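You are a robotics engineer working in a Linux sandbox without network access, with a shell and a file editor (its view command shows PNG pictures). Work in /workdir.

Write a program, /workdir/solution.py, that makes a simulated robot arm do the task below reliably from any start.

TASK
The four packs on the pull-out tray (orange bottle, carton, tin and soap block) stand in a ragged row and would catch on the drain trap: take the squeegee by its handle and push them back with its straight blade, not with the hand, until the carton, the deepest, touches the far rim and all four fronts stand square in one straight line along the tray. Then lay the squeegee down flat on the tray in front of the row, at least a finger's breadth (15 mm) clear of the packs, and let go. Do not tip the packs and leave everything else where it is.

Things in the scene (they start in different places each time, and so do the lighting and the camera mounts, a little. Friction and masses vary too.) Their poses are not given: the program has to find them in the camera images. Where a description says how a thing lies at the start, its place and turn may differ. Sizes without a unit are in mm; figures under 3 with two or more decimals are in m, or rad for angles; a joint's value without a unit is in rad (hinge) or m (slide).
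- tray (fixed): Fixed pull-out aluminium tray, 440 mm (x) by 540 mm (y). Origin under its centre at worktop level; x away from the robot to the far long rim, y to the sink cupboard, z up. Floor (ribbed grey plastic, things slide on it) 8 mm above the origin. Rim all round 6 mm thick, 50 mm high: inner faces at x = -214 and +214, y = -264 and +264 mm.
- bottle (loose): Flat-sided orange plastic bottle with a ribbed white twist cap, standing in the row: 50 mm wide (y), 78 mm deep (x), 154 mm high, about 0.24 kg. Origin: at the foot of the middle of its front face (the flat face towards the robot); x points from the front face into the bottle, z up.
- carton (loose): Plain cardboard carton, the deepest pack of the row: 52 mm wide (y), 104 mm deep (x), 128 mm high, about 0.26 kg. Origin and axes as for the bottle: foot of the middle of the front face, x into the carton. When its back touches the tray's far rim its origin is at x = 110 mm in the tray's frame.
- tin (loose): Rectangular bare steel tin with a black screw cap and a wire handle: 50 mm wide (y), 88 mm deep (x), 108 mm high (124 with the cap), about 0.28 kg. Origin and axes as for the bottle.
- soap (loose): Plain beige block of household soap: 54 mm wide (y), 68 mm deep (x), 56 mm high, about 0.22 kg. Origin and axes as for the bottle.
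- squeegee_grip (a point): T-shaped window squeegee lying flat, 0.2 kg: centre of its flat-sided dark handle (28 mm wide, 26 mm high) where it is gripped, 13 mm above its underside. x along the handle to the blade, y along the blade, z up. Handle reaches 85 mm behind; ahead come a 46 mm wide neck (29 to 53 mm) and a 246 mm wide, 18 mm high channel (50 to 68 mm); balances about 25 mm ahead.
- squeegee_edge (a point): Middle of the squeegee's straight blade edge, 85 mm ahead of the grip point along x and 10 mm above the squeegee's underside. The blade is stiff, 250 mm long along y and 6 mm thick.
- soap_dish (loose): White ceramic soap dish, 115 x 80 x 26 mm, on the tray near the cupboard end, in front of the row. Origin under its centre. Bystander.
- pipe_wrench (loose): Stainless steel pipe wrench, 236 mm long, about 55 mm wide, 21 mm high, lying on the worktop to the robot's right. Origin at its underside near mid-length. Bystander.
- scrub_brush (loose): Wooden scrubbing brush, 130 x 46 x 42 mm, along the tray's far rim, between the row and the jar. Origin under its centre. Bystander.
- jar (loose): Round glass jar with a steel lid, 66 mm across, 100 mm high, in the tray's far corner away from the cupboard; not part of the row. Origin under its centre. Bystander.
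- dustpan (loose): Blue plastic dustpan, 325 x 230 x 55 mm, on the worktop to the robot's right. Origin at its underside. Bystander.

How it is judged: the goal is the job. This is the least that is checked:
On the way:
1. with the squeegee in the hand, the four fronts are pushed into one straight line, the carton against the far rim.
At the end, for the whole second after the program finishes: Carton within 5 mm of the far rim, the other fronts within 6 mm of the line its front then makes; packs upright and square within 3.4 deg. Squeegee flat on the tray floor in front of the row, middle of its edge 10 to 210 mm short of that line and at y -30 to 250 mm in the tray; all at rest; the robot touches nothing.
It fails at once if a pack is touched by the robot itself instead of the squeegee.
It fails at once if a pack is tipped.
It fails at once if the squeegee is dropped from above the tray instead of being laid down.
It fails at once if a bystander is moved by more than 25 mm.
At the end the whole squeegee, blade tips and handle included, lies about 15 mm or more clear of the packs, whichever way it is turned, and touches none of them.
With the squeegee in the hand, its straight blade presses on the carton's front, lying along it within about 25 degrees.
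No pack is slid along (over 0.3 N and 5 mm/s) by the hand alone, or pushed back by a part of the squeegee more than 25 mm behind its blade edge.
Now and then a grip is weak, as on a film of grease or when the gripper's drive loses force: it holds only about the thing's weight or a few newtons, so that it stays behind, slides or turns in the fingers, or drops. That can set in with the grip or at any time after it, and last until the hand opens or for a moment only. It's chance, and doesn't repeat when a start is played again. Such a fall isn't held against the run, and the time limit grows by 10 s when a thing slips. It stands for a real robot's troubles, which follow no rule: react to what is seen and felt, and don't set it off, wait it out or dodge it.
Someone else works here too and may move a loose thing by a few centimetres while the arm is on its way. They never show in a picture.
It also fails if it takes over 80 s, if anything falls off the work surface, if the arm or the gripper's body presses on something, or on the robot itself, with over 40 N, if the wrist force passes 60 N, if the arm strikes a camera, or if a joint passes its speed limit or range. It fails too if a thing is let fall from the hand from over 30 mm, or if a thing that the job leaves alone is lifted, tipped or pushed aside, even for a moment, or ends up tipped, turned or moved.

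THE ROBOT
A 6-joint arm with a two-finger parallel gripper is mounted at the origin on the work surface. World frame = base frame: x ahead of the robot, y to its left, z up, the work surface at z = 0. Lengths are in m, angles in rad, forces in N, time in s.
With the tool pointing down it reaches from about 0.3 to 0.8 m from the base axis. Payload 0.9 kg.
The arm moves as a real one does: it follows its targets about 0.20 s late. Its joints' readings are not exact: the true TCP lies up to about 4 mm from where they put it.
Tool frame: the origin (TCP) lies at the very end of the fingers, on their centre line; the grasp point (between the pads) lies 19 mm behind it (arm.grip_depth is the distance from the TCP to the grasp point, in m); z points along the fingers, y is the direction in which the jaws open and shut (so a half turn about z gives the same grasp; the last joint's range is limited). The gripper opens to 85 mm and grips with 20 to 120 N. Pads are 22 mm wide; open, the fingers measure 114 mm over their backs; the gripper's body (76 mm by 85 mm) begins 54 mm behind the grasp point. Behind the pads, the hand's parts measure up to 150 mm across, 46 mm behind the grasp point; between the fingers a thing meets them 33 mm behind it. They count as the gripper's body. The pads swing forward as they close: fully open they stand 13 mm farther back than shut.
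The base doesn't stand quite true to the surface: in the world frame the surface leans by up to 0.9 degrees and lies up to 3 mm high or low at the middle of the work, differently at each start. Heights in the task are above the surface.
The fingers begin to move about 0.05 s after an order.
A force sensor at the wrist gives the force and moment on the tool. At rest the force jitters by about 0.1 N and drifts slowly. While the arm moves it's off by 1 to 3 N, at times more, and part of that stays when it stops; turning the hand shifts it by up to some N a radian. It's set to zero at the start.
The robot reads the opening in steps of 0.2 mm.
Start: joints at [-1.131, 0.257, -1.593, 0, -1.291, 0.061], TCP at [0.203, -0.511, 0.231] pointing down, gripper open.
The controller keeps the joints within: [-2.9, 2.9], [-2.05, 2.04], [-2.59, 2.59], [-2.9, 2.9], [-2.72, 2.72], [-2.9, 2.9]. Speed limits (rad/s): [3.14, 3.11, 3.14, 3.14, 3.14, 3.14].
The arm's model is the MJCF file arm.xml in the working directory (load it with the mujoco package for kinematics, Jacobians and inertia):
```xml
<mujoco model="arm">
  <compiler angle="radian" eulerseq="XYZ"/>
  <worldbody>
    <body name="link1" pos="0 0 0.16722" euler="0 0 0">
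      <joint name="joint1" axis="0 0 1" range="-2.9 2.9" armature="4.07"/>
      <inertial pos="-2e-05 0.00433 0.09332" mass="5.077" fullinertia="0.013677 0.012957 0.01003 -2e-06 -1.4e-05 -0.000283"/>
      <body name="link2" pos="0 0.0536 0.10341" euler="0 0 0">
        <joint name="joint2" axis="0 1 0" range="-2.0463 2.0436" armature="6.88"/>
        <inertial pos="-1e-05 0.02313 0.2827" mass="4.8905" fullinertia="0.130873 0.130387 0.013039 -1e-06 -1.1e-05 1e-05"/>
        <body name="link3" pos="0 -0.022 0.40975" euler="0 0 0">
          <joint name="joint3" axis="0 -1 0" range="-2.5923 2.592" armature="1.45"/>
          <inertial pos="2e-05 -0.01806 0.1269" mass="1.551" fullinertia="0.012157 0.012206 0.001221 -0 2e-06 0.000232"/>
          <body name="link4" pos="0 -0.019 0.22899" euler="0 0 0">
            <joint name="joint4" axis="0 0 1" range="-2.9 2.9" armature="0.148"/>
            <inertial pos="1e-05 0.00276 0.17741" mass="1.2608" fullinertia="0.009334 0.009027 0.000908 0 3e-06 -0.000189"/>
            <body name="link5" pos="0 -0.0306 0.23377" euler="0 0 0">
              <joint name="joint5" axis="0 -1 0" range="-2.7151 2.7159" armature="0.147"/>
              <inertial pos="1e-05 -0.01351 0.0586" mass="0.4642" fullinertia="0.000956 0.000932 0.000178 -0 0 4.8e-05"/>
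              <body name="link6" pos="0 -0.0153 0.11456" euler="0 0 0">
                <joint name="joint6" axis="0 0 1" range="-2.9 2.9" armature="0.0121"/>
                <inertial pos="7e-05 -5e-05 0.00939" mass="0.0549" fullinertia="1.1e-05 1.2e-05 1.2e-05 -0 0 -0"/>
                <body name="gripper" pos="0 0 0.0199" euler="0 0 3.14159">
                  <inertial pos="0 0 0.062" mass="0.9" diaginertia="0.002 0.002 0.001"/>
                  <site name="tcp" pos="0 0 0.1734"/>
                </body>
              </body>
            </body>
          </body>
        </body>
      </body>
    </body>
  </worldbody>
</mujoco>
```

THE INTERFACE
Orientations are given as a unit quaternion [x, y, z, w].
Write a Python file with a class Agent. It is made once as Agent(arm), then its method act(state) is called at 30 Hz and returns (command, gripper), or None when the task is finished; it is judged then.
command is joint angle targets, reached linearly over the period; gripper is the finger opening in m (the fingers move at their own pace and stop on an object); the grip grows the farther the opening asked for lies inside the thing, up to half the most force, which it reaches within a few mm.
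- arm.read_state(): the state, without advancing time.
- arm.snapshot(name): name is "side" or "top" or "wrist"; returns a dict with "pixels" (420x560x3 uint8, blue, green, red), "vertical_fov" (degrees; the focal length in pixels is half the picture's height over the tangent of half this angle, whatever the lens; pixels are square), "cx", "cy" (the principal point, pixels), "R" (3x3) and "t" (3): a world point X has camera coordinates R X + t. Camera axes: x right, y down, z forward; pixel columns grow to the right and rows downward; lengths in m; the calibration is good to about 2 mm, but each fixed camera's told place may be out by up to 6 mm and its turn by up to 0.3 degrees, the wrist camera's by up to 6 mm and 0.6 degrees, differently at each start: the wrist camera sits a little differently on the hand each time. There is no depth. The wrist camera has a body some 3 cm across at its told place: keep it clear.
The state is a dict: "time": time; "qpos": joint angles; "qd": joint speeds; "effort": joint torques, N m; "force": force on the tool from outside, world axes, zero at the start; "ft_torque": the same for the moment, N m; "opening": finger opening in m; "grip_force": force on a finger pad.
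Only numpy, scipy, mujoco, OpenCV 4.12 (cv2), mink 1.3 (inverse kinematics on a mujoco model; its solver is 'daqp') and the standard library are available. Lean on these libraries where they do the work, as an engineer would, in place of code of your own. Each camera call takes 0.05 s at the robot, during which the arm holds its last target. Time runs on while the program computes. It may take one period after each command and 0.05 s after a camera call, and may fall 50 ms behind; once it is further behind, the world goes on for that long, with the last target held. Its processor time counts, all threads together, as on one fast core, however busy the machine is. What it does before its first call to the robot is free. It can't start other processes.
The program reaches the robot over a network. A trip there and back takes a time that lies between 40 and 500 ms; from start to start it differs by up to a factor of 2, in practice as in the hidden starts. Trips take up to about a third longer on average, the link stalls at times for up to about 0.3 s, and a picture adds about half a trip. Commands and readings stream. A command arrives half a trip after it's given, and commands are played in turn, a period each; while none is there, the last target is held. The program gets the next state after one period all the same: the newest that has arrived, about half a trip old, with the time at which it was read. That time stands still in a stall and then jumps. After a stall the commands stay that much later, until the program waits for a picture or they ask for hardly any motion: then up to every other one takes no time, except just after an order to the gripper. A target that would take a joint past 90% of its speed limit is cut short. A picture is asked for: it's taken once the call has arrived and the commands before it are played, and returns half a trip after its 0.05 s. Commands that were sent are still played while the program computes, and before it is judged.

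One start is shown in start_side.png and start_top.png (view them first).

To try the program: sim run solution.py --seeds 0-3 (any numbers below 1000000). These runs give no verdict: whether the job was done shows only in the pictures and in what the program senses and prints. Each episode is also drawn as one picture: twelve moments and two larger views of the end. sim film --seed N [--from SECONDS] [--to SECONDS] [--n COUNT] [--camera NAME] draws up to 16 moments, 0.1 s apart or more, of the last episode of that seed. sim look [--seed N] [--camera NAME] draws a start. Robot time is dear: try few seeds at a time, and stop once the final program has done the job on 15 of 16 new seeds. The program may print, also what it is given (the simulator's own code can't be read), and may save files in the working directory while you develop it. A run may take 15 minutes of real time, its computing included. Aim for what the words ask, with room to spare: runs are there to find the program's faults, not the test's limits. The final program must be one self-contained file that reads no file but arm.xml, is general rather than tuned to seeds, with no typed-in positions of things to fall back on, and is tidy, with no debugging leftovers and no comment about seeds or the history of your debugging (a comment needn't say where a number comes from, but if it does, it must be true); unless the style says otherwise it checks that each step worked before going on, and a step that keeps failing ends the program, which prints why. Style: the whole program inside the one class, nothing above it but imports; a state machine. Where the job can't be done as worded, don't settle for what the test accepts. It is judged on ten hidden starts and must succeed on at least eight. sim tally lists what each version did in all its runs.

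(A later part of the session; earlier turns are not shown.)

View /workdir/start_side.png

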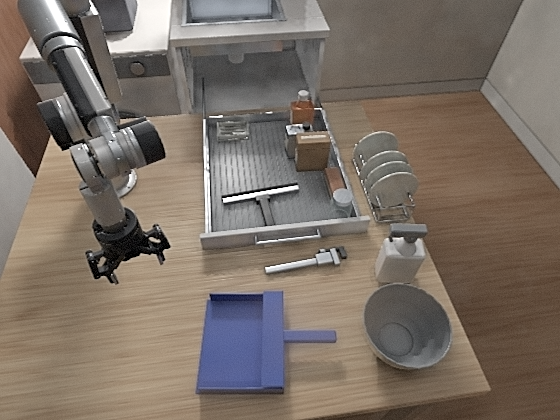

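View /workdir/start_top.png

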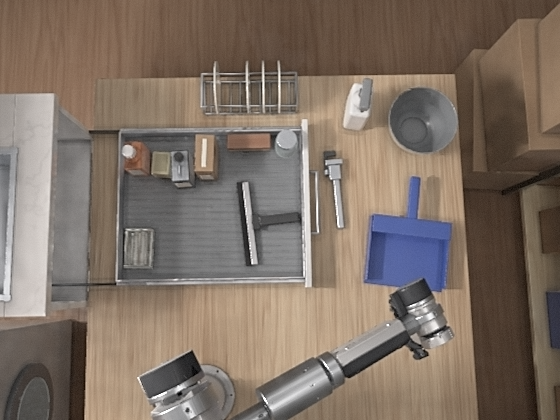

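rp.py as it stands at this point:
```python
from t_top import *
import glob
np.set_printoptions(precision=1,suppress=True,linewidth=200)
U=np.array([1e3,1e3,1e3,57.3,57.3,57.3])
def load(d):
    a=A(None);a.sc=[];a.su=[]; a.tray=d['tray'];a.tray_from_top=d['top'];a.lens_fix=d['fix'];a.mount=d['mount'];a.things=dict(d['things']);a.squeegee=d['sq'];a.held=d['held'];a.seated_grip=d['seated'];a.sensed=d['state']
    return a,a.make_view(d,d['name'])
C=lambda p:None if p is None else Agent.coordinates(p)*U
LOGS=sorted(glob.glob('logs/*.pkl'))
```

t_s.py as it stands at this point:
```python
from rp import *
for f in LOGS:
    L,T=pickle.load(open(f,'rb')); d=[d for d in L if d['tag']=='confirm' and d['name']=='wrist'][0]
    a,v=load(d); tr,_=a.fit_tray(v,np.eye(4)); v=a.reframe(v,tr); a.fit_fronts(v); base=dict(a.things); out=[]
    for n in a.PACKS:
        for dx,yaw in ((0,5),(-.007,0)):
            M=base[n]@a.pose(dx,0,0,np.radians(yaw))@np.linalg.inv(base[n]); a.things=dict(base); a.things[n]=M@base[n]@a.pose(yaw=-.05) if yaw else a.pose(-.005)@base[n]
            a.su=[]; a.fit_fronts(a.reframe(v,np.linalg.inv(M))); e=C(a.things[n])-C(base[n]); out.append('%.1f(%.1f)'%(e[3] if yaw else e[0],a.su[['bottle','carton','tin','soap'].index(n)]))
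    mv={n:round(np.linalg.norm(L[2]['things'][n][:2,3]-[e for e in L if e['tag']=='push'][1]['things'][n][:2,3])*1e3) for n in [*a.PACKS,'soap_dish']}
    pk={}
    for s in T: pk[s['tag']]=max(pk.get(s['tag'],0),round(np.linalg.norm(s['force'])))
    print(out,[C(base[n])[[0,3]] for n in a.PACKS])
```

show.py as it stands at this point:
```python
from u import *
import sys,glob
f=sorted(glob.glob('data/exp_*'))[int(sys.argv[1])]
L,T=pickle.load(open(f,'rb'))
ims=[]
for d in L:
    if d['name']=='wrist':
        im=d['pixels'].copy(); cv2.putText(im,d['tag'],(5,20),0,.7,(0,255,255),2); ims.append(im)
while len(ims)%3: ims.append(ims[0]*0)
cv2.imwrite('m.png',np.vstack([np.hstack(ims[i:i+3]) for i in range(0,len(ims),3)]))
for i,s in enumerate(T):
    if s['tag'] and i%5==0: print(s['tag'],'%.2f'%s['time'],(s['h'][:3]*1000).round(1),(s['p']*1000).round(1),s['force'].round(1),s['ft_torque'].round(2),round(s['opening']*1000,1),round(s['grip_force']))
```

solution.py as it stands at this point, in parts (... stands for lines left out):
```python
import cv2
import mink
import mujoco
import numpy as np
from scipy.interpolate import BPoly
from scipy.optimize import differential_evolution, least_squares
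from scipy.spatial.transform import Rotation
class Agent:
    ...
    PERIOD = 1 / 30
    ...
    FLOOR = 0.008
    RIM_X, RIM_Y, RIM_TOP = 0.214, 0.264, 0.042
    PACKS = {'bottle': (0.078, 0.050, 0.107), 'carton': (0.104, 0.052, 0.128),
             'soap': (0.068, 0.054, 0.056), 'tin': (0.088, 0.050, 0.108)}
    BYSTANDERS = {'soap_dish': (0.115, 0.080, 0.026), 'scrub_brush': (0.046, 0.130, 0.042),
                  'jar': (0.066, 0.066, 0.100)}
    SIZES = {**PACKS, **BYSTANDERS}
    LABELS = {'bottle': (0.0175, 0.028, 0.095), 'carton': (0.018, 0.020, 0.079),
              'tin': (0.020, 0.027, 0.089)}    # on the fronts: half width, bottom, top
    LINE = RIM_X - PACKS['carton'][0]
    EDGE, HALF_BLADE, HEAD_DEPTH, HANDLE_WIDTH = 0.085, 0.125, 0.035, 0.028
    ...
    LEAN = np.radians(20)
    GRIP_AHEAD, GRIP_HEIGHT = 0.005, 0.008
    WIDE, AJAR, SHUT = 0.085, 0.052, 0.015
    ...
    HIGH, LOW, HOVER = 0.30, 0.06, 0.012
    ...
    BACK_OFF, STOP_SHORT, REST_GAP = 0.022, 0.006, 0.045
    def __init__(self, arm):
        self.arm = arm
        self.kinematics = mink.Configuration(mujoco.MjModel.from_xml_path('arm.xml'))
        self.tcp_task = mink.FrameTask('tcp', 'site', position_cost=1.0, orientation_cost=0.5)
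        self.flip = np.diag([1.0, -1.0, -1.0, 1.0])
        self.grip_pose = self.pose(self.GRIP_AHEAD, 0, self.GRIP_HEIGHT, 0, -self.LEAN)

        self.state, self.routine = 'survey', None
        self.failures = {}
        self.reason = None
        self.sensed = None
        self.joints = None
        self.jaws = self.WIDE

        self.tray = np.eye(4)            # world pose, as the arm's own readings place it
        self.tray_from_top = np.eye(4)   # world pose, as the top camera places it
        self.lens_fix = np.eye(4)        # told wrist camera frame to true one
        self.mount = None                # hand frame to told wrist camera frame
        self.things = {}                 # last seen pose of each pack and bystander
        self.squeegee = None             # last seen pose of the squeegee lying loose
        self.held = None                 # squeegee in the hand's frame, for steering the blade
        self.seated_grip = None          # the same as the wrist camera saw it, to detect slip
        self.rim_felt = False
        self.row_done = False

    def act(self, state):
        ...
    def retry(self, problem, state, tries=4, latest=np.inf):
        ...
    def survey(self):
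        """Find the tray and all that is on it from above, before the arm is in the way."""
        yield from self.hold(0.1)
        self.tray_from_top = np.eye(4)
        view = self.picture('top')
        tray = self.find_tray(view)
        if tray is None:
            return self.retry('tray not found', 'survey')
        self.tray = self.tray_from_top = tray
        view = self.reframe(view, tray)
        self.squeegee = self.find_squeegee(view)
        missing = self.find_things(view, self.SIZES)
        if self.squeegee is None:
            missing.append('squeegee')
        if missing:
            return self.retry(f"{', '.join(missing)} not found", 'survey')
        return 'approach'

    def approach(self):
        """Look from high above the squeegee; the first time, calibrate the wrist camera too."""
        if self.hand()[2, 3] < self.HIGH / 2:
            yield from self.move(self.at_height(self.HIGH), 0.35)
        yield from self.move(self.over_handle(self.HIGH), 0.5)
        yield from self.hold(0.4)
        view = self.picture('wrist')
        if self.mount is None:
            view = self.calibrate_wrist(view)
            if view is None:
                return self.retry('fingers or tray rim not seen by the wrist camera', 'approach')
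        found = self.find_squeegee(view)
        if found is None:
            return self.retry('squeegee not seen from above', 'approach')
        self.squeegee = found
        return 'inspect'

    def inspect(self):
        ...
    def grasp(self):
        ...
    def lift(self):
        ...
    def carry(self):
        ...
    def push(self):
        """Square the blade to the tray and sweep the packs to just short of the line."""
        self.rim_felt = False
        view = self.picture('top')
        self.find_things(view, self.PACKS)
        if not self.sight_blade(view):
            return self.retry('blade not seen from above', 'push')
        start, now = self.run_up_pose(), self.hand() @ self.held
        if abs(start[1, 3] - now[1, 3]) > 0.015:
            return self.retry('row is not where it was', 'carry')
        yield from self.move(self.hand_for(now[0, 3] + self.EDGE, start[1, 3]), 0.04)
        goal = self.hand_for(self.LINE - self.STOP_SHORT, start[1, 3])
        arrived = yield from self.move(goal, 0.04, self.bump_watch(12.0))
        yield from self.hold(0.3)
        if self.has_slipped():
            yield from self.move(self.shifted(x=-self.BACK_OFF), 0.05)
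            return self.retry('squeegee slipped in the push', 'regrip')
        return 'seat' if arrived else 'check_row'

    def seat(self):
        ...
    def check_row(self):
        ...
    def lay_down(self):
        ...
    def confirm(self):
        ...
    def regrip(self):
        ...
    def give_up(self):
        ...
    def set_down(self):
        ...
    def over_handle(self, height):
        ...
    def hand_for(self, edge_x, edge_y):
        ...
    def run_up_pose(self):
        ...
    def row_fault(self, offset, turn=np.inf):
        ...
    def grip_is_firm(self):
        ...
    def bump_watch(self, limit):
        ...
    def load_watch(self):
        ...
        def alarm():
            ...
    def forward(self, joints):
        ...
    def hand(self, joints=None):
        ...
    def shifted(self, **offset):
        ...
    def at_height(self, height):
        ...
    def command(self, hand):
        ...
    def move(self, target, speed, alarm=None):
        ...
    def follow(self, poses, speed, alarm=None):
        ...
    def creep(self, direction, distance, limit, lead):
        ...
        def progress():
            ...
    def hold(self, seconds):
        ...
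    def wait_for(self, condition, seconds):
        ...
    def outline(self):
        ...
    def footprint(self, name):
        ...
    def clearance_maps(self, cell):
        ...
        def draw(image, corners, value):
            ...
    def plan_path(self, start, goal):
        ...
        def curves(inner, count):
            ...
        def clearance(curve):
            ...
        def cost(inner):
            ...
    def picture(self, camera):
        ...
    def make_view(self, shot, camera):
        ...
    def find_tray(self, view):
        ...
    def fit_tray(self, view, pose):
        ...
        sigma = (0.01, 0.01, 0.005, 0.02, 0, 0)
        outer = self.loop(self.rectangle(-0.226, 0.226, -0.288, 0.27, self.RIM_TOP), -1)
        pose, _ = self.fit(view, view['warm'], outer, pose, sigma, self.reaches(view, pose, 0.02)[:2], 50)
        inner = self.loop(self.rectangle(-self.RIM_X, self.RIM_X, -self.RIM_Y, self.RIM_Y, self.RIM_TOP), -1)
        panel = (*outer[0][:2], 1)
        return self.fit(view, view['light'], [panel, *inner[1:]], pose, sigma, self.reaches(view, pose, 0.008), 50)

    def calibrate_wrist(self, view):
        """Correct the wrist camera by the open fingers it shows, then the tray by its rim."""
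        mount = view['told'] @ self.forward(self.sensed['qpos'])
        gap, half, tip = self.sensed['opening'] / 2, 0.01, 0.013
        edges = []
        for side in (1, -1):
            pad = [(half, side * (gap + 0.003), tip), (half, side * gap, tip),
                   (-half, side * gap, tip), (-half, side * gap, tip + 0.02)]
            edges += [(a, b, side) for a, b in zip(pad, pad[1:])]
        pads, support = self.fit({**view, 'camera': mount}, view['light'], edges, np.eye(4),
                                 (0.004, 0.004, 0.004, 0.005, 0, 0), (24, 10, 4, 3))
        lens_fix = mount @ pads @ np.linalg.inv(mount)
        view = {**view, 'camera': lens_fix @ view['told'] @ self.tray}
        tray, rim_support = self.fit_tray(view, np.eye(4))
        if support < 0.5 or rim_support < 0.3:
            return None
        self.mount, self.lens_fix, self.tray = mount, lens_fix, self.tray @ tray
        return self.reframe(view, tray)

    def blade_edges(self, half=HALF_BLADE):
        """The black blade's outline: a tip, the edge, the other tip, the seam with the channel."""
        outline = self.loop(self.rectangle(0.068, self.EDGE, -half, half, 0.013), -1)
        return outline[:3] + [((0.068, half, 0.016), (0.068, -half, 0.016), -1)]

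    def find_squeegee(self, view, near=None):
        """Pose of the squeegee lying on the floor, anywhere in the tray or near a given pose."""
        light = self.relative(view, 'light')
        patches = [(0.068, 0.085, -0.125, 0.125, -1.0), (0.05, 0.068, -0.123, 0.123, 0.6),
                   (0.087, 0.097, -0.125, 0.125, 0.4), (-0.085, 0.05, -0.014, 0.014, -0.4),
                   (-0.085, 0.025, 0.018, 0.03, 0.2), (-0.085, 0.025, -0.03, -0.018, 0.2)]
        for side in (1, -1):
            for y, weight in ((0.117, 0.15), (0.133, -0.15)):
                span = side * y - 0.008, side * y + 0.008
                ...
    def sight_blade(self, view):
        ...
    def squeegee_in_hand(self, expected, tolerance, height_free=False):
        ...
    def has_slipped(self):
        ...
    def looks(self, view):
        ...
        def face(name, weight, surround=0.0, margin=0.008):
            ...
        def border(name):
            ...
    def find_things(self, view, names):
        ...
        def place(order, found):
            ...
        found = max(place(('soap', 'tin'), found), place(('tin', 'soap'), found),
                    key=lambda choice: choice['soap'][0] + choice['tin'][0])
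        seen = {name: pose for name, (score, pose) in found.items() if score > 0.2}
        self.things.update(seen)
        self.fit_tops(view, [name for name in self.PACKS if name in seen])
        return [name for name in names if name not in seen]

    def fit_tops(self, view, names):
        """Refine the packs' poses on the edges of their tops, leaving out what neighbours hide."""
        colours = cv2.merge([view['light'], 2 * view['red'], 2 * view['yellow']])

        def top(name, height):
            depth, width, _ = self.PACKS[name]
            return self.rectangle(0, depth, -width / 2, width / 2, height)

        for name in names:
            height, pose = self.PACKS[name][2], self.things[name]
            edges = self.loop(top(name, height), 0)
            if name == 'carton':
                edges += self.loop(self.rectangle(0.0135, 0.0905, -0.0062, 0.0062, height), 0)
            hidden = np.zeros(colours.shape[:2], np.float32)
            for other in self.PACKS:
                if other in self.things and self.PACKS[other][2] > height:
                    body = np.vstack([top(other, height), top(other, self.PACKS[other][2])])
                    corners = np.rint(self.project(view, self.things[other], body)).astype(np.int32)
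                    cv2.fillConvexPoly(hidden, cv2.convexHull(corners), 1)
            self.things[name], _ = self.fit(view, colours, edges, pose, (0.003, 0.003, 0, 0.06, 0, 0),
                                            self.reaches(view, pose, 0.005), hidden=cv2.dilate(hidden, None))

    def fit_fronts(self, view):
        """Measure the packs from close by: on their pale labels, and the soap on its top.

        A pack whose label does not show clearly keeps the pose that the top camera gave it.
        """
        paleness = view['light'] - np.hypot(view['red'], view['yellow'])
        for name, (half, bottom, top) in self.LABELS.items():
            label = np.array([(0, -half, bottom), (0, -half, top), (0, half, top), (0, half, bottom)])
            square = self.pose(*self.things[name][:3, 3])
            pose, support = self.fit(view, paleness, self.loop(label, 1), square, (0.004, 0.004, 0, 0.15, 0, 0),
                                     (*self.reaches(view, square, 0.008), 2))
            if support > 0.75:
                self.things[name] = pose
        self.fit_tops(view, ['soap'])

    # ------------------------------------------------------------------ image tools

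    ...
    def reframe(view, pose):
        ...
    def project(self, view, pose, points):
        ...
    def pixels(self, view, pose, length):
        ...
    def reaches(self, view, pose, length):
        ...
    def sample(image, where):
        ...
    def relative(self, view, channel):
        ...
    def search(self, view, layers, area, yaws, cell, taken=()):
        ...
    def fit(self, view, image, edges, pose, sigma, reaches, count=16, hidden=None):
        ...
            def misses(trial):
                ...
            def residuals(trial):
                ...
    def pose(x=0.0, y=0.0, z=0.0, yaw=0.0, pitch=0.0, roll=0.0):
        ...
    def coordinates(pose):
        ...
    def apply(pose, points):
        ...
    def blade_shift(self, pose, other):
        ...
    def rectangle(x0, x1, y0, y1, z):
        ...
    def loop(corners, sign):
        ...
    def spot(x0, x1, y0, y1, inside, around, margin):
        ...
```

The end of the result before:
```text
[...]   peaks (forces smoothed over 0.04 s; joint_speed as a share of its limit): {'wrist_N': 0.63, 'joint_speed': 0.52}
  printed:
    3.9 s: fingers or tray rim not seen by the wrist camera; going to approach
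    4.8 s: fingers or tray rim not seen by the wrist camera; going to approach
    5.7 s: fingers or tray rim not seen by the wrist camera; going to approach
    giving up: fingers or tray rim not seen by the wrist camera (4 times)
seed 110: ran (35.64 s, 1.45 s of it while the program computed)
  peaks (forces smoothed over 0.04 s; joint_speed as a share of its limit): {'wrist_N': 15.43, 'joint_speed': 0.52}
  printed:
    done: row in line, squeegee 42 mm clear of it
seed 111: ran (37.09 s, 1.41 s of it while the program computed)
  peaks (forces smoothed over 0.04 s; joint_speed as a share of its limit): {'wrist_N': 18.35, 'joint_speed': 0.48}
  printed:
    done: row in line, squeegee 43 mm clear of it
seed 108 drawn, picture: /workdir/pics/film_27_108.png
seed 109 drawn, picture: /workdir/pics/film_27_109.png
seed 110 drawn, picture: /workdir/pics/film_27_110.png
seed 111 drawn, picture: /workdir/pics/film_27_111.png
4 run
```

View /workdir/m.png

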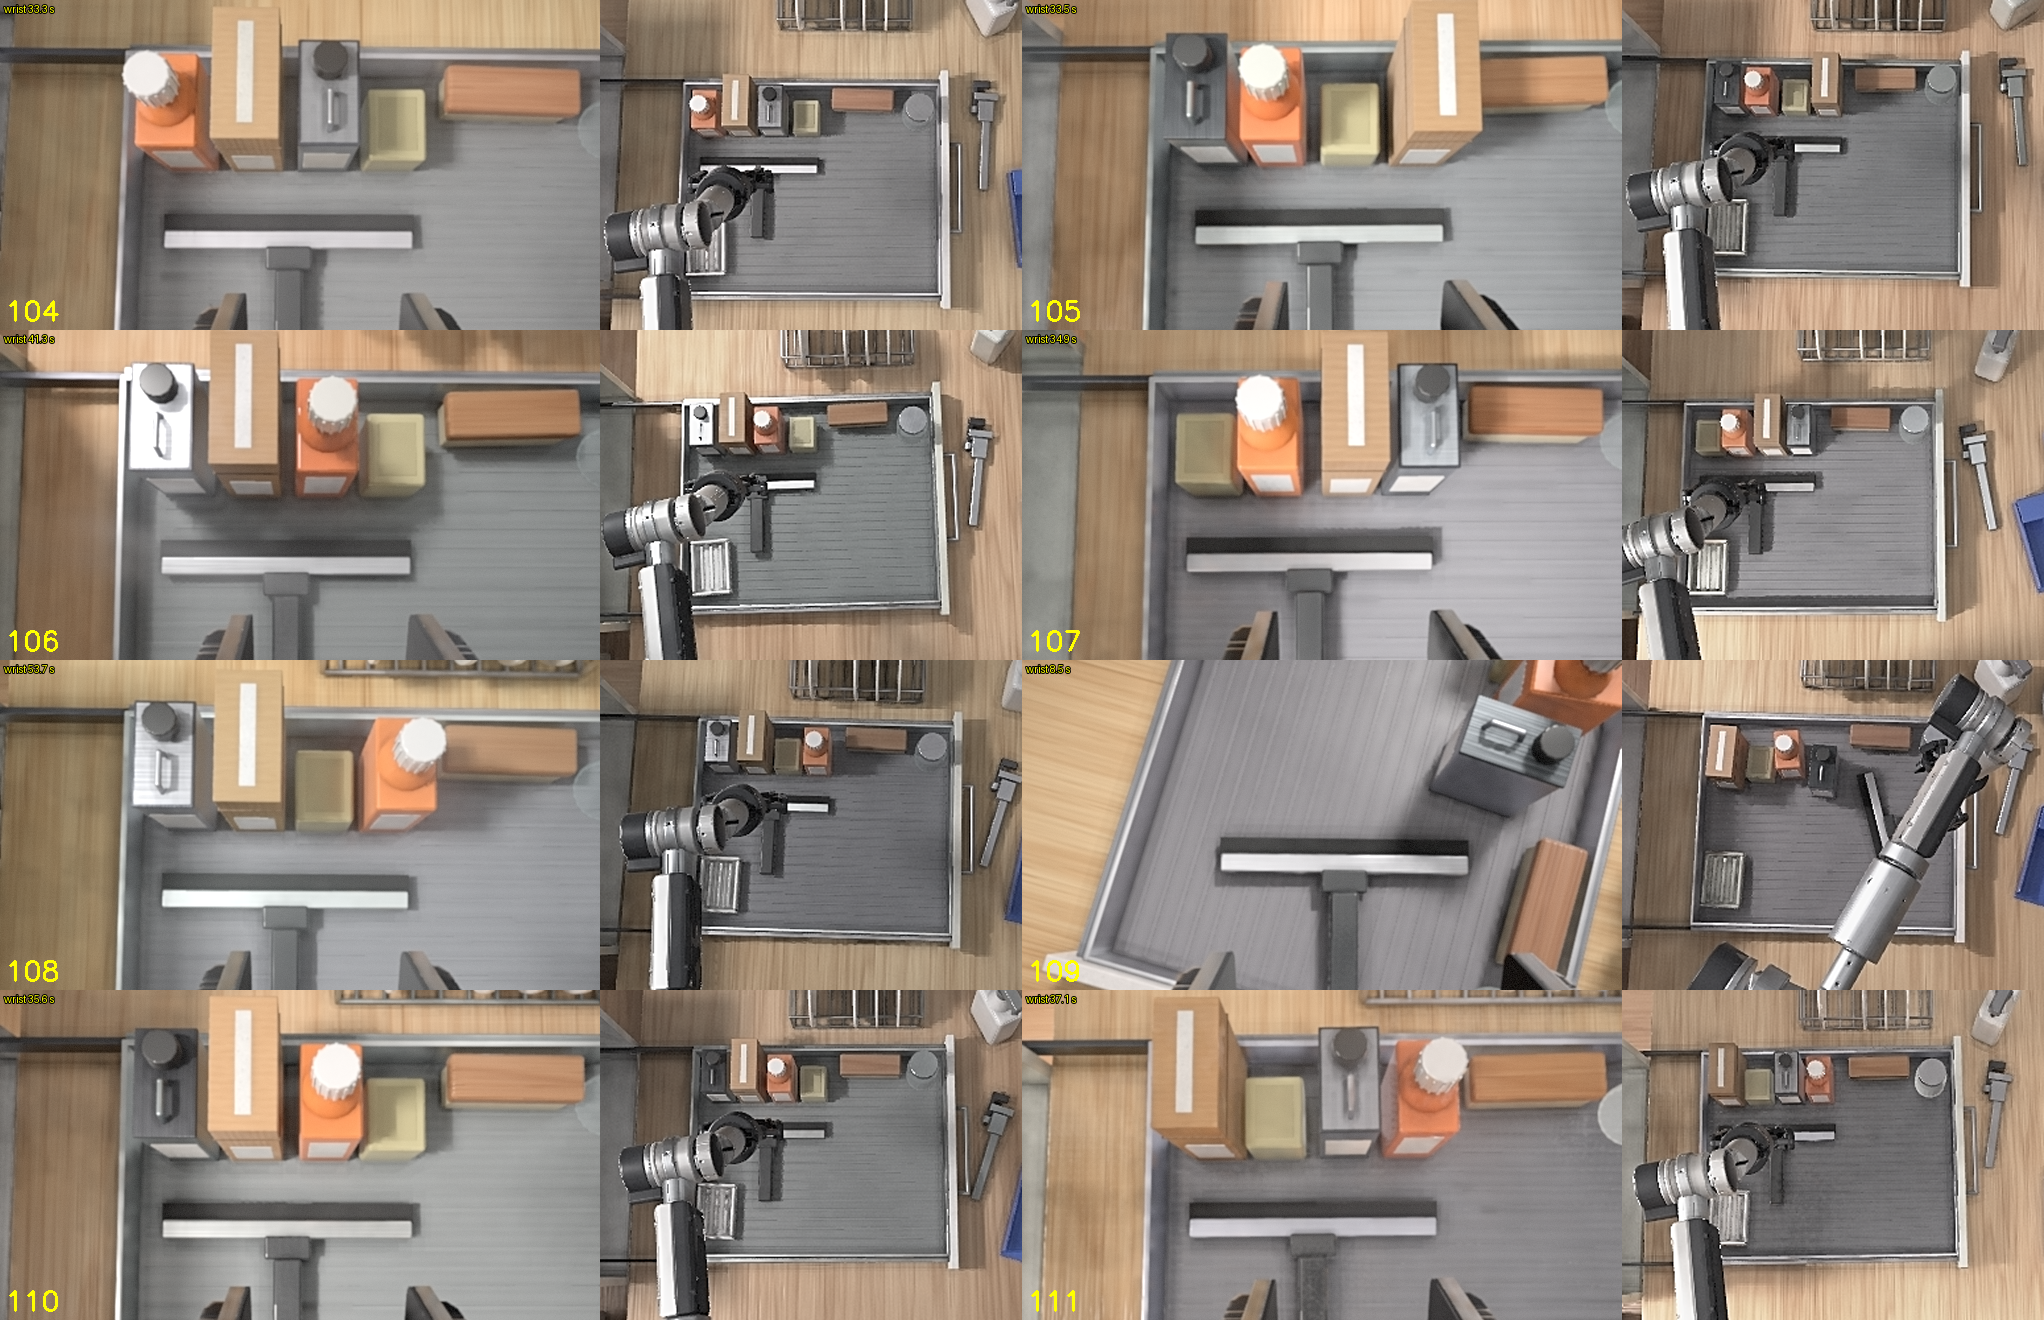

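```bash
cd /workdir; cat > stop.py <<'E'


Logged = Agent
class Agent(Logged):
    def retry(s, p, *a, **k):
        return 'done' if 'rim not seen' in p or 'at the end' in p else super().retry(p, *a, **k)
E
cat solution.py tail.py stop.py > dev_d.py; sim run dev_d.py --seeds 108-109
```

```text
seed 108: ran (31.79 s, 1.55 s of it while the program computed)
  peaks (forces smoothed over 0.04 s; joint_speed as a share of its limit): {'wrist_N': 16.43, 'joint_speed': 0.53}
  printed:
      sq survey [ -38.7 -160.7    1.1  104.6] 1.0
      cal [ 0.7  3.8  3.8  0.4 -0.1 -0. ] [543.2 -80.5  10.2  -0.1] [544.  -73.4   7.9   0.1] [1.0, 0.77, 0.92]
      sq approach [ -38.6 -157.1   -1.3  104.9] 1.0
      sq inspect [ -38.7 -158.6   -0.2  104.8] 0.98
      hand grasp 1.2 1.0 0.0266 59
      blade True [-5.7  1.8 -6.5  0.3] 1.0
      hand push 0.3 0.79 0.0266 59
      creep True [ 25.5 114.2  11.8  -0. ] 21.8
      row None b[109.6  13.4   0.1] c[109.  141.9  -0.1] s[110.1  77.8  -0.2] t[110.1 213.2  -1.9]
      creep True [-20.  114.2   2.7   0. ] 26.6
      sq confirm [-21.2 114.4   0.5  -0.4] 1.0
      row carton askew b[108.8  13.8  -0.3] c[109.  140.3   3.6] s[109.4  76.6   0.2] t[108.1 209.7   1.6]
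    carton askew
    approach@0.0 inspect@3.4 grasp@5.5 lift@7.9 carry@9.1 push@14.8 seat@19.2 check_row@21.8 lay_down@23.0 confirm@27.7 done@29.9
    logs/1799223454_045.pkl
seed 109: ran (5.44 s, 0.39 s of it while the program computed)
  peaks (forces smoothed over 0.04 s; joint_speed as a share of its limit): {'wrist_N': 0.63, 'joint_speed': 0.52}
  printed:
      sq survey [   5.6 -169.8    1.   105.3] 0.99
      cal [0. 0. 0. 0. 0. 0.] [523.8 -73.5   6.7   0.1] [523.8 -73.5   6.7   0.1] [0.34, 0.61, 0.85]
    approach@0.0 done@3.6
    logs/1799223391_347.pkl
seed 108 drawn, picture: /workdir/pics/film_29_108.png
seed 109 drawn, picture: /workdir/pics/film_29_109.png
2 run
```

```bash
cd /workdir; cat > t_f.py <<'E'
from rp import *
class B(A):
    def fit(s,view,image,edges,*x,**k):
        r=super().fit(view,image,edges,*x,**k); s.last.append((view,edges,r[0],x[0])); return r
ims=[]
for f in LOGS:
    L,T=pickle.load(open(f,'rb')); d=[d for d in L if d['name']=='wrist'][0]
    a,v=load(d); a.__class__=B; a.last=[]; a.calibrate_wrist(v); v,E,p,p0=a.last[0]; print(f[-7:],a.su,C(p),C(p0))
    K=2; im=cv2.resize(d['pixels'],None,fx=K,fy=K,interpolation=cv2.INTER_CUBIC)
    for T_,col in ((np.eye(4),(0,255,0)),(p,(0,0,255))):
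        for e in E: cv2.polylines(im,[np.rint(((a.project(v,T_,np.array(e[:2]))+.5)*K-.5)*8).astype('i4')],False,col,1,cv2.LINE_AA,3)
    ims.append(im[520:800,180:1020])
if len(ims)%2: ims.append(ims[0]*0)
cv2.imwrite('m2.png',np.vstack([np.hstack(ims[i:i+2]) for i in range(0,len(ims),2)]))
E
python3 t_f.py; python3 - <<'E'
from rp import *
ims=[]
for k in ('_045','_773','_262','_300'):
    L,T=pickle.load(open([f for f in LOGS if k in f][0],'rb')); d=[d for d in L if d['tag']=='confirm' and d['name']=='wrist'][0]
    a,v=load(d); u=a.project(v,a.things['carton'],[0,0,.05]).astype(int); ims.append(cv2.resize(d['pixels'][u[1]-30:u[1]+20,u[0]-40:u[0]+40],None,fx=10,fy=10,interpolation=cv2.INTER_CUBIC))
cv2.imwrite('m.png',np.vstack([np.hstack(ims[:2]),np.hstack(ims[2:])]))
E
```

View /workdir/m2.png

View /workdir/m.png

```text
518.pkl [0.92, 0.52, 0.78] [ 3.7 -2.4 -1.7 -0.3  0.   0. ] [0. 0. 0. 0. 0. 0.]
944.pkl [0.98, 0.8, 0.88] [-0.8 -2.4  5.2  0.1  0.   0. ] [0. 0. 0. 0. 0. 0.]
773.pkl [0.99, 0.57, 0.67] [ 0.4 -1.  -4.   0.1  0.   0. ] [0. 0. 0. 0. 0. 0.]
245.pkl [0.92, 0.71, 0.88] [ 2.9  0.1  4.6 -0.3  0.   0. ] [0. 0. 0. 0. 0. 0.]
600.pkl [0.86, 0.79, 0.87] [ 0.1  4.6  4.  -0.   0.   0. ] [0. 0. 0. 0. 0. 0.]
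251.pkl [0.94, 0.76, 0.85] [-3.9  0.1  4.1 -0.1  0.   0. ] [0. 0. 0. 0. 0. 0.]
262.pkl [0.95, 0.67, 0.85] [ 1.1 -1.   2.4 -0.1  0.   0. ] [0. 0. 0. 0. 0. 0.]
256.pkl [0.99, 0.83, 0.87] [-2.2 -1.2  5.8 -0.3  0.   0. ] [0. 0. 0. 0. 0. 0.]
300.pkl [0.89, 0.81, 0.86] [-5.1  0.3  2.4  0.   0.   0. ] [0. 0. 0. 0. 0. 0.]
892.pkl [1.0, 0.7, 0.78] [-4.5 -0.2  1.6 -0.4  0.   0. ] [0. 0. 0. 0. 0. 0.]
917.pkl [1.0, 0.78, 0.83] [-3.3 -1.   2.9  0.3  0.   0. ] [0. 0. 0. 0. 0. 0.]
347.pkl [0.34, 0.61, 0.85] [ 1.3 -6.   2.1  0.   0.   0. ] [0. 0. 0. 0. 0. 0.]
045.pkl [1.0, 0.77, 0.92] [-4.8 -0.3 -2.6 -0.4  0.   0. ] [0. 0. 0. 0. 0. 0.]
```

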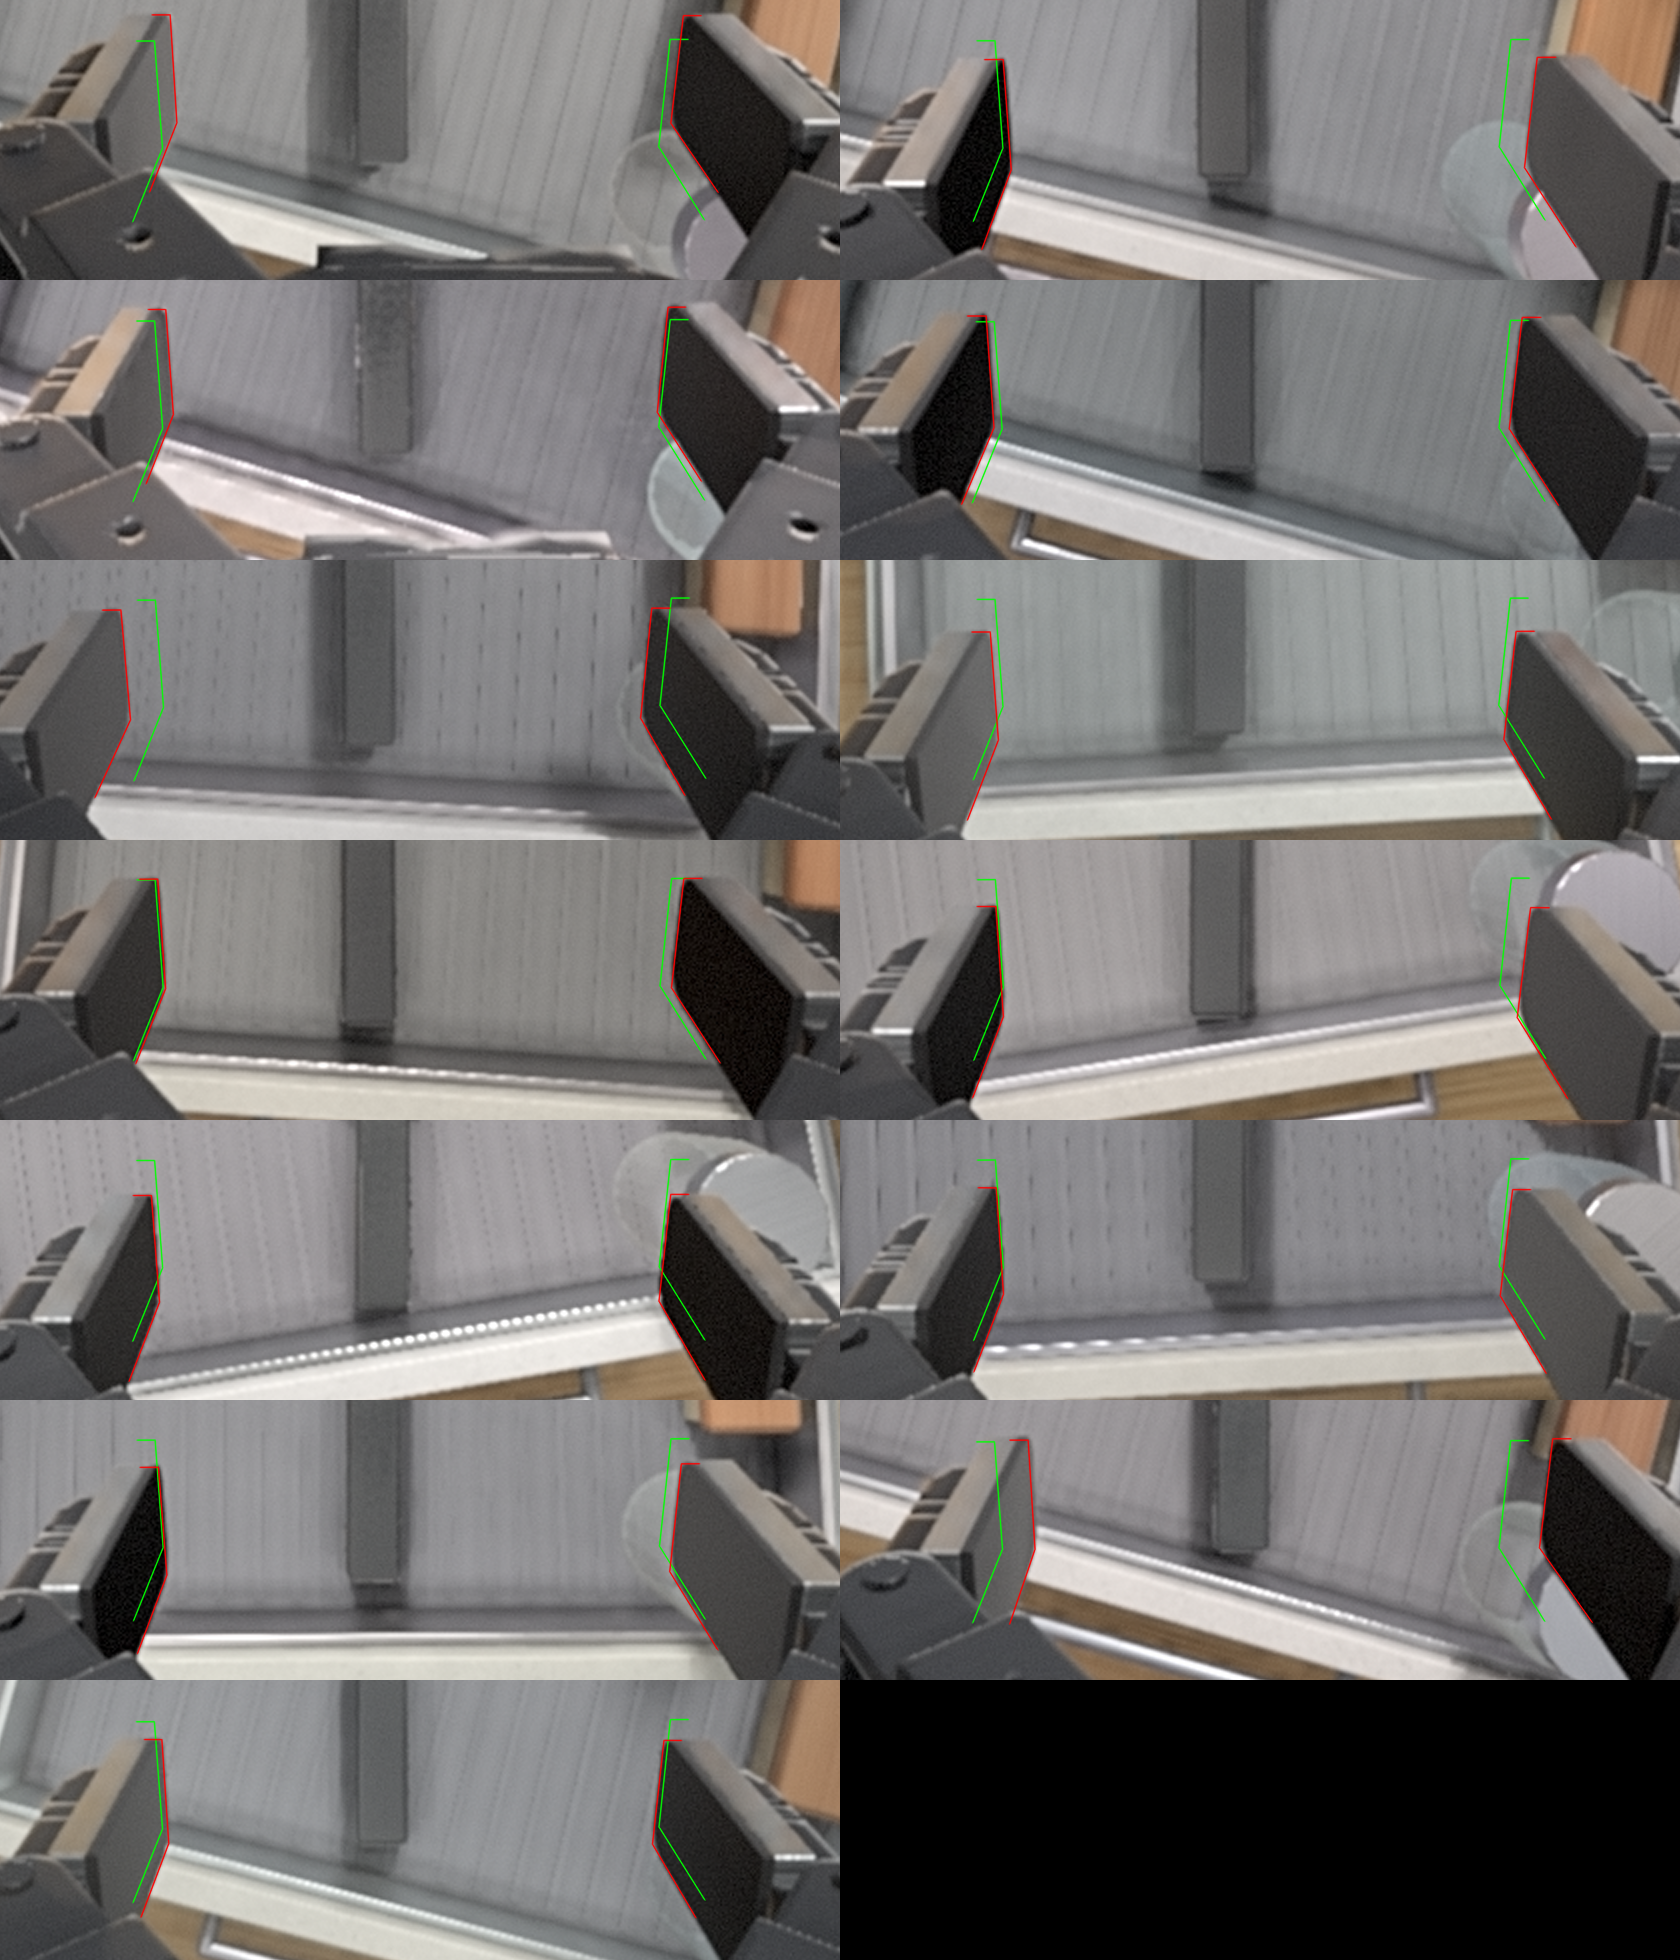

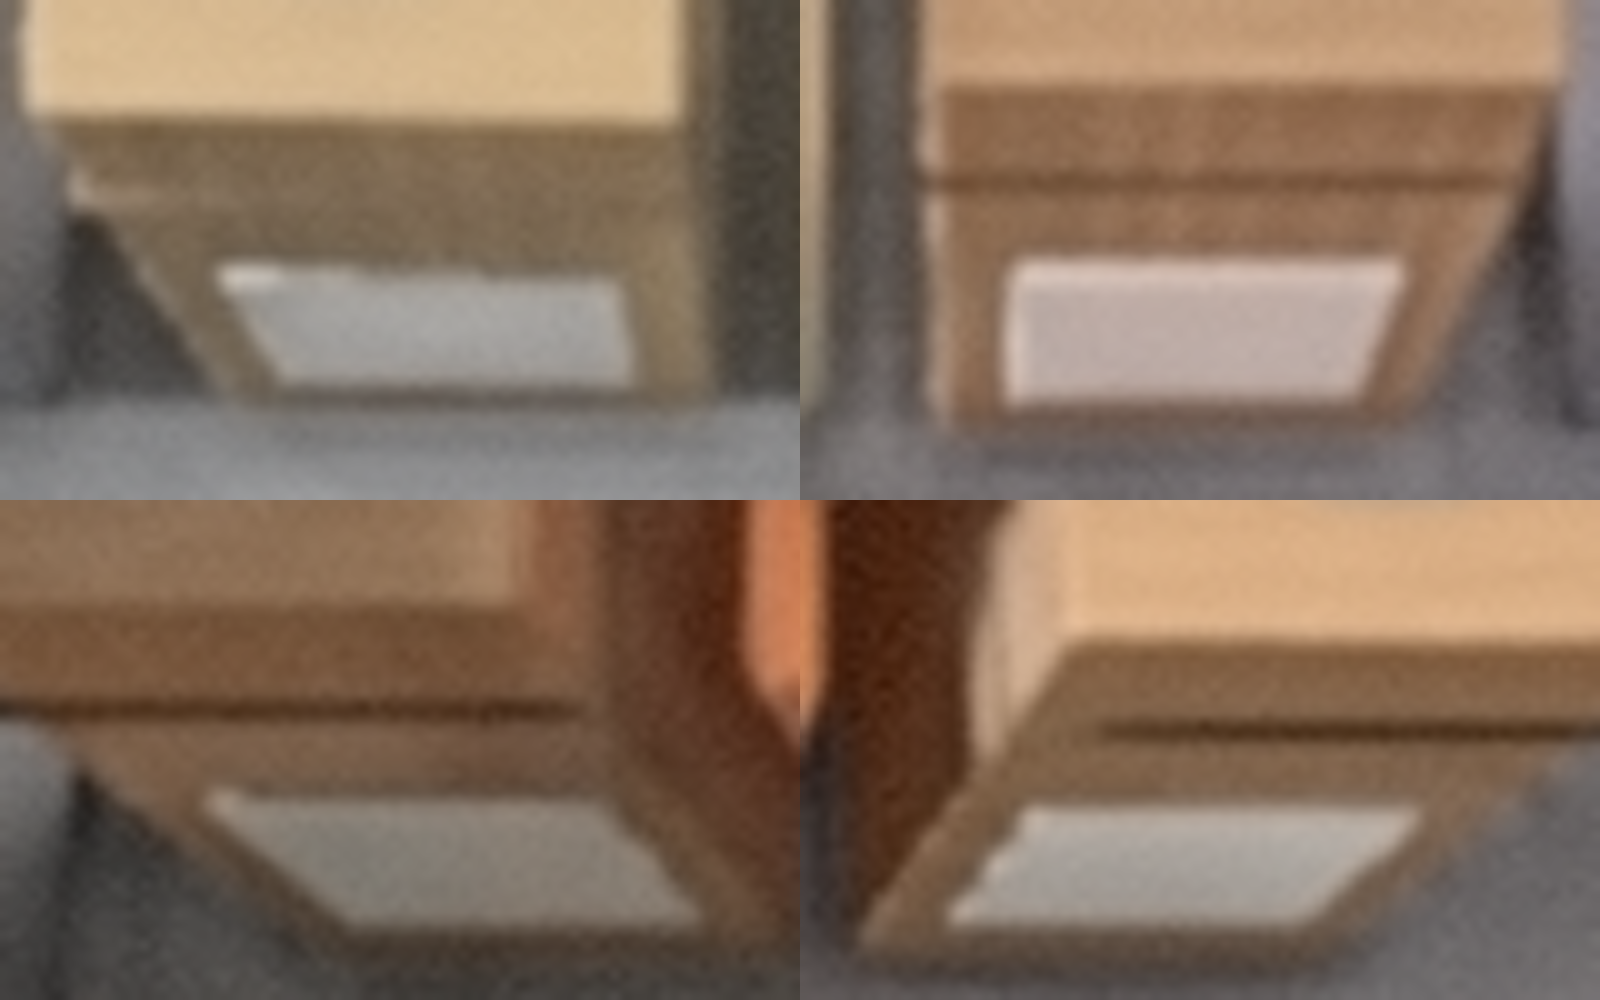

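```bash
cd /workdir; cp solution.py v1.py; python3 - <<'E'
s=open('solution.py').read()
def R(a,b):
    global s
    assert a in s,a
    s=s.replace(a,b)
def between(a,b,new):
    global s
    i=s.index(a); j=s.index(b,i); s=s[:i]+new+s[j:]
between("    def calibrate_wrist(self","    def blade_edges",'''    def calibrate_wrist(self, view):
        """Correct the wrist camera by the open fingers it shows, then the tray by its rim.

        The fingers stand still in the picture, so the mean of the pictures taken so far keeps
        them and blurs what lies behind.
        """
        self.finger_pictures.append(view['light'])
        fingers = np.mean(self.finger_pictures, axis=0)
        mount = view['told'] @ self.forward(self.sensed['qpos'])
        gap, half, tip = self.sensed['opening'] / 2, 0.01, 0.013
        edges = []
        for side in (1, -1):
            pad = [(half, side * (gap + 0.003), tip), (half, side * gap, tip),
                   (-half, side * gap, tip), (-half, side * gap, tip + 0.02)]
            edges += [(a, b, side) for a, b in zip(pad, pad[1:])]
        fits = [self.fit({**view, 'camera': mount}, fingers, edges, self.pose(x, y),
                         (0.004, 0.004, 0.004, 0.005, 0, 0), (16, 8, 4, 3))
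                for x in (-0.003, 0.003) for y in (-0.004, 0, 0.004)]
        pads, support = max(fits, key=lambda fit: fit[1])
        lens_fix = mount @ pads @ np.linalg.inv(mount)
        view = {**view, 'camera': lens_fix @ view['told'] @ self.tray}
        tray, rim_support = self.fit_tray(view, np.eye(4))
        if support < 0.45 or rim_support < 0.3:
            return None
        self.mount, self.lens_fix, self.tray = mount, lens_fix, self.tray @ tray
        return self.reframe(view, tray)

''')
R("""            return self.retry(f"{', '.join(missing)} not found", 'survey')
""","""            return self.retry(f"{', '.join(missing)} not found", 'survey')
        self.finger_pictures.append(self.picture('wrist')['light'])
""")
R("""        self.things = {} ""","""        self.finger_pictures = []        # wrist pictures of the wide open fingers
        self.things = {} """)
R("""        yield from self.move(self.over_handle(self.HIGH), 0.5)
""","""        # Each further try looks from a little farther ahead, against another background.
        ahead = self.pose(x=0.025 * self.looks_from_above)
        self.looks_from_above = (self.looks_from_above + 1) % 3
        yield from self.move(self.over_handle(self.HIGH) @ ahead, 0.5)
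""")
R("""        self.rim_felt = False
        self.row_done = False
""","""        self.looks_from_above = 0
        self.rim_felt = False
        self.row_done = False
""")
between("        for name, (half, bottom, top) in self.LABELS.items():","        self.fit_tops(view, ['soap'])","""        for name, (half, bottom, top) in self.LABELS.items():
            label = self.loop([(0, -half, bottom), (0, -half, top), (0, half, top), (0, half, bottom)], 1)
            square = self.pose(*self.things[name][:3, 3])
            pose, support = self.fit(view, paleness, label, square, (0.004, 0.004, 0, 0.15, 0, 0),
                                     self.reaches(view, square, 0.008))
            if support > 0.7:
                # Shadows fray a label's top edge, so the turn comes from its bottom edge.
                edges = label[3:] + (self.tape_edges()[::2] if name == 'carton' else [])
                self.things[name], _ = self.fit(view, paleness, edges, pose, (0.002, 0.002, 0, 0.15, 0, 0),
                                                (6, 3, 2) if name == 'carton' else (2, 2))
""")
R("edges += self.loop(self.rectangle(0.0135, 0.0905, -0.0062, 0.0062, height), 0)","edges += self.tape_edges()")
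R("    def fit_tops(self","""    def tape_edges(self):
        \"\"\"The strip of pale tape on the carton's lid.\"\"\"
        return self.loop(self.rectangle(0.0135, 0.0905, -0.0062, 0.0062, self.PACKS['carton'][2]), 1)

    def fit_tops(self""")
open('solution.py','w').write(s)
s=open('t_s.py').read()
s=s.replace("L,T=pickle.load(open(f,'rb')); d=","L,T=pickle.load(open(f,'rb'))\n    if not any(d['tag']=='confirm' for d in L): continue\n    d=").replace("out.append('%.1f(%.1f)'%(e[3] if yaw else e[0],a.su[['bottle','carton','tin','soap'].index(n)]))","out.append('%.1f'%(e[3] if yaw else e[0]))")
s=s.replace("    a,v=load(d); tr","    a,v=load(d); a.find_things(load([e for e in L if e['tag']=='confirm' and e['name']=='top'][0])[1],a.PACKS); tr").replace("[C(base[n])[[0,3]] for n in a.PACKS]","*[C(base[n])[[0,3]] for n in a.PACKS]")
open('t_s.py','w').write(s)
E
export OMP_NUM_THREADS=1; python3 t_s.py; python3 - <<'E'
from rp import *
for f in LOGS:
    L,T=pickle.load(open(f,'rb')); d=[d for d in L if d['name']=='wrist'][0]
    a,v=load(d); a.calibrate_wrist(v); print(f[-7:],a.su,C(a.lens_fix),C(L[-1]['fix']))
L,T=pickle.load(open(sorted(glob.glob('data/exp_*'))[0],'rb')); G={(d['name'],d['tag']):d for d in L}
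a=A(None);a.sc=[];a.su=[]
def V(n,t):
    a.sensed=G[n,t]['state']; return a.make_view(G[n,t],n)
a.tray=a.tray_from_top=a.find_tray(V('top','start')); a.finger_pictures.append(V('wrist','start')['light']); a.calibrate_wrist(V('wrist','sq')); print(a.su,C(a.lens_fix))
E
```

```text
['5.0', '-7.0', '5.0', '-7.0', '4.7', '-7.0', '5.0', '-7.0'] [109.8   0.1] [109.5   0.3] [110.8   0.2] [109.5   0. ]
['5.0', '-7.0', '5.0', '-7.0', '4.8', '-6.9', '5.0', '-7.0'] [110.2   0.7] [110.4   0.3] [110.1  -0.3] [109.9   0.1]
['5.0', '-7.0', '5.0', '-7.0', '4.2', '-6.9', '5.0', '-7.0'] [110.4  -0.1] [110.5  -0.1] [110.5   0.8] [110.   -0.4]
['5.0', '-7.0', '5.0', '-7.0', '4.6', '-7.0', '4.9', '-7.0'] [109.5  -0.4] [109.4  -0.2] [110.3  -0.1] [109.    0.1]
['4.8', '-7.0', '5.0', '-7.0', '3.6', '-7.0', '4.8', '-7.0'] [109.5   0.2] [109.9   0.1] [110.5   0.5] [110.3   0.4]
['5.0', '-7.0', '5.0', '-7.0', '4.6', '-7.0', '5.1', '-7.0'] [109.3  -0.1] [110.   -0.1] [110.8  -0.4] [110.2  -0.5]
['4.9', '-7.0', '5.0', '-7.0', '4.5', '-7.0', '4.9', '-7.0'] [111.1   0.5] [110.5  -0. ] [111.8   1. ] [112.6   0.2]
['5.0', '-7.0', '5.0', '-7.0', '4.5', '-6.9', '4.9', '-7.0'] [111.6  -0.4] [110.2  -0.2] [110.8  -0.2] [110.8  -0.1]
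['4.9', '-7.0', '5.0', '-7.0', '4.8', '-7.0', '5.0', '-7.0'] [110.4   0.1] [111.1   0.1] [111.6  -0.5] [111.5  -0. ]
['5.0', '-7.0', '5.0', '-7.0', '4.8', '-7.0', '5.1', '-7.0'] [109.1   0.3] [109.3   0.4] [109.4   0.2] [108.3  -0.3]
518.pkl [0.92, 0.34, 0.36, 0.93, 0.92, 0.36, 0.54, 0.76] [ 2.7 -4.   0.7  0.2 -0.1 -0. ] [ 2.7 -4.1  0.6  0.3 -0.1 -0. ]
944.pkl [0.97, 0.97, 0.51, 0.97, 0.97, 0.28, 0.8, 0.88] [ 2.3  2.2 -4.8 -0.1  0.   0. ] [ 2.3  2.2 -4.8 -0.1  0.   0. ]
773.pkl [0.96, 0.99, 0.34, 0.98, 0.99, 0.42, 0.59, 0.67] [ 0.9 -1.4  3.7 -0.1  0.   0. ] [ 0.9 -1.4  3.7 -0.1  0.   0. ]
245.pkl [0.61, 0.91, 0.51, 0.93, 0.9, 0.92, 0.71, 0.87] [ 0.3 -1.6 -5.2  0.3 -0.1 -0. ] [ 0.3 -1.5 -5.2  0.3 -0.1 -0. ]
600.pkl [0.34, 0.88, 0.88, 0.23, 0.88, 0.86, 0.79, 0.88] [-4.5  1.  -3.9  0.  -0.  -0. ] [-4.6  1.  -3.9  0.  -0.  -0. ]
251.pkl [0.91, 0.94, 0.94, 0.27, 0.94, 0.94, 0.76, 0.85] [-0.   4.9 -2.8  0.1 -0.  -0. ] [-0.   4.9 -2.8  0.1 -0.  -0. ]
262.pkl [0.96, 0.96, 0.9, 0.95, 0.95, 0.95, 0.67, 0.85] [ 1.1 -0.5 -2.6  0.1 -0.  -0. ] [ 1.1 -0.5 -2.6  0.1 -0.  -0. ]
256.pkl [1.0, 1.0, 0.99, 1.0, 0.99, 0.27, 0.81, 0.87] [ 1.6  3.7 -4.9  0.3 -0.1 -0. ] [ 1.6  3.7 -4.9  0.3 -0.1 -0. ]
300.pkl [0.89, 0.89, 0.89, 0.55, 0.89, 0.89, 0.82, 0.86] [-0.3  5.6 -0.9  0.  -0.  -0. ] [-0.3  5.6 -0.9 -0.   0.   0. ]
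892.pkl [1.0, 1.0, 1.0, 0.38, 1.0, 0.25, 0.7, 0.78] [ 0.6  4.7 -0.3  0.3 -0.1 -0. ] [ 0.6  4.7 -0.3  0.3 -0.1 -0. ]
917.pkl [1.0, 1.0, 1.0, 1.0, 1.0, 0.2, 0.78, 0.84] [ 0.8  4.  -1.9 -0.2  0.1  0. ] [ 0.7  4.  -1.9 -0.3  0.1  0. ]
347.pkl [0.78, 0.25, 0.4, 0.78, 0.36, 0.21, 0.61, 0.85] [ 6.6 -0.8 -1.7  0.3 -0.1 -0. ] [0. 0. 0. 0. 0. 0.]
045.pkl [1.0, 1.0, 1.0, 0.44, 1.0, 0.36, 0.77, 0.92] [ 0.7  3.8  3.9  0.4 -0.1 -0. ] [ 0.7  3.8  3.8  0.4 -0.1 -0. ]
[0.9, 0.96, 0.92, 0.9, 0.54, 0.92, 0.92, 0.28, 0.0, 0.8] [ 1.2  1.  -3.5 -0.1  0.   0. ]
```

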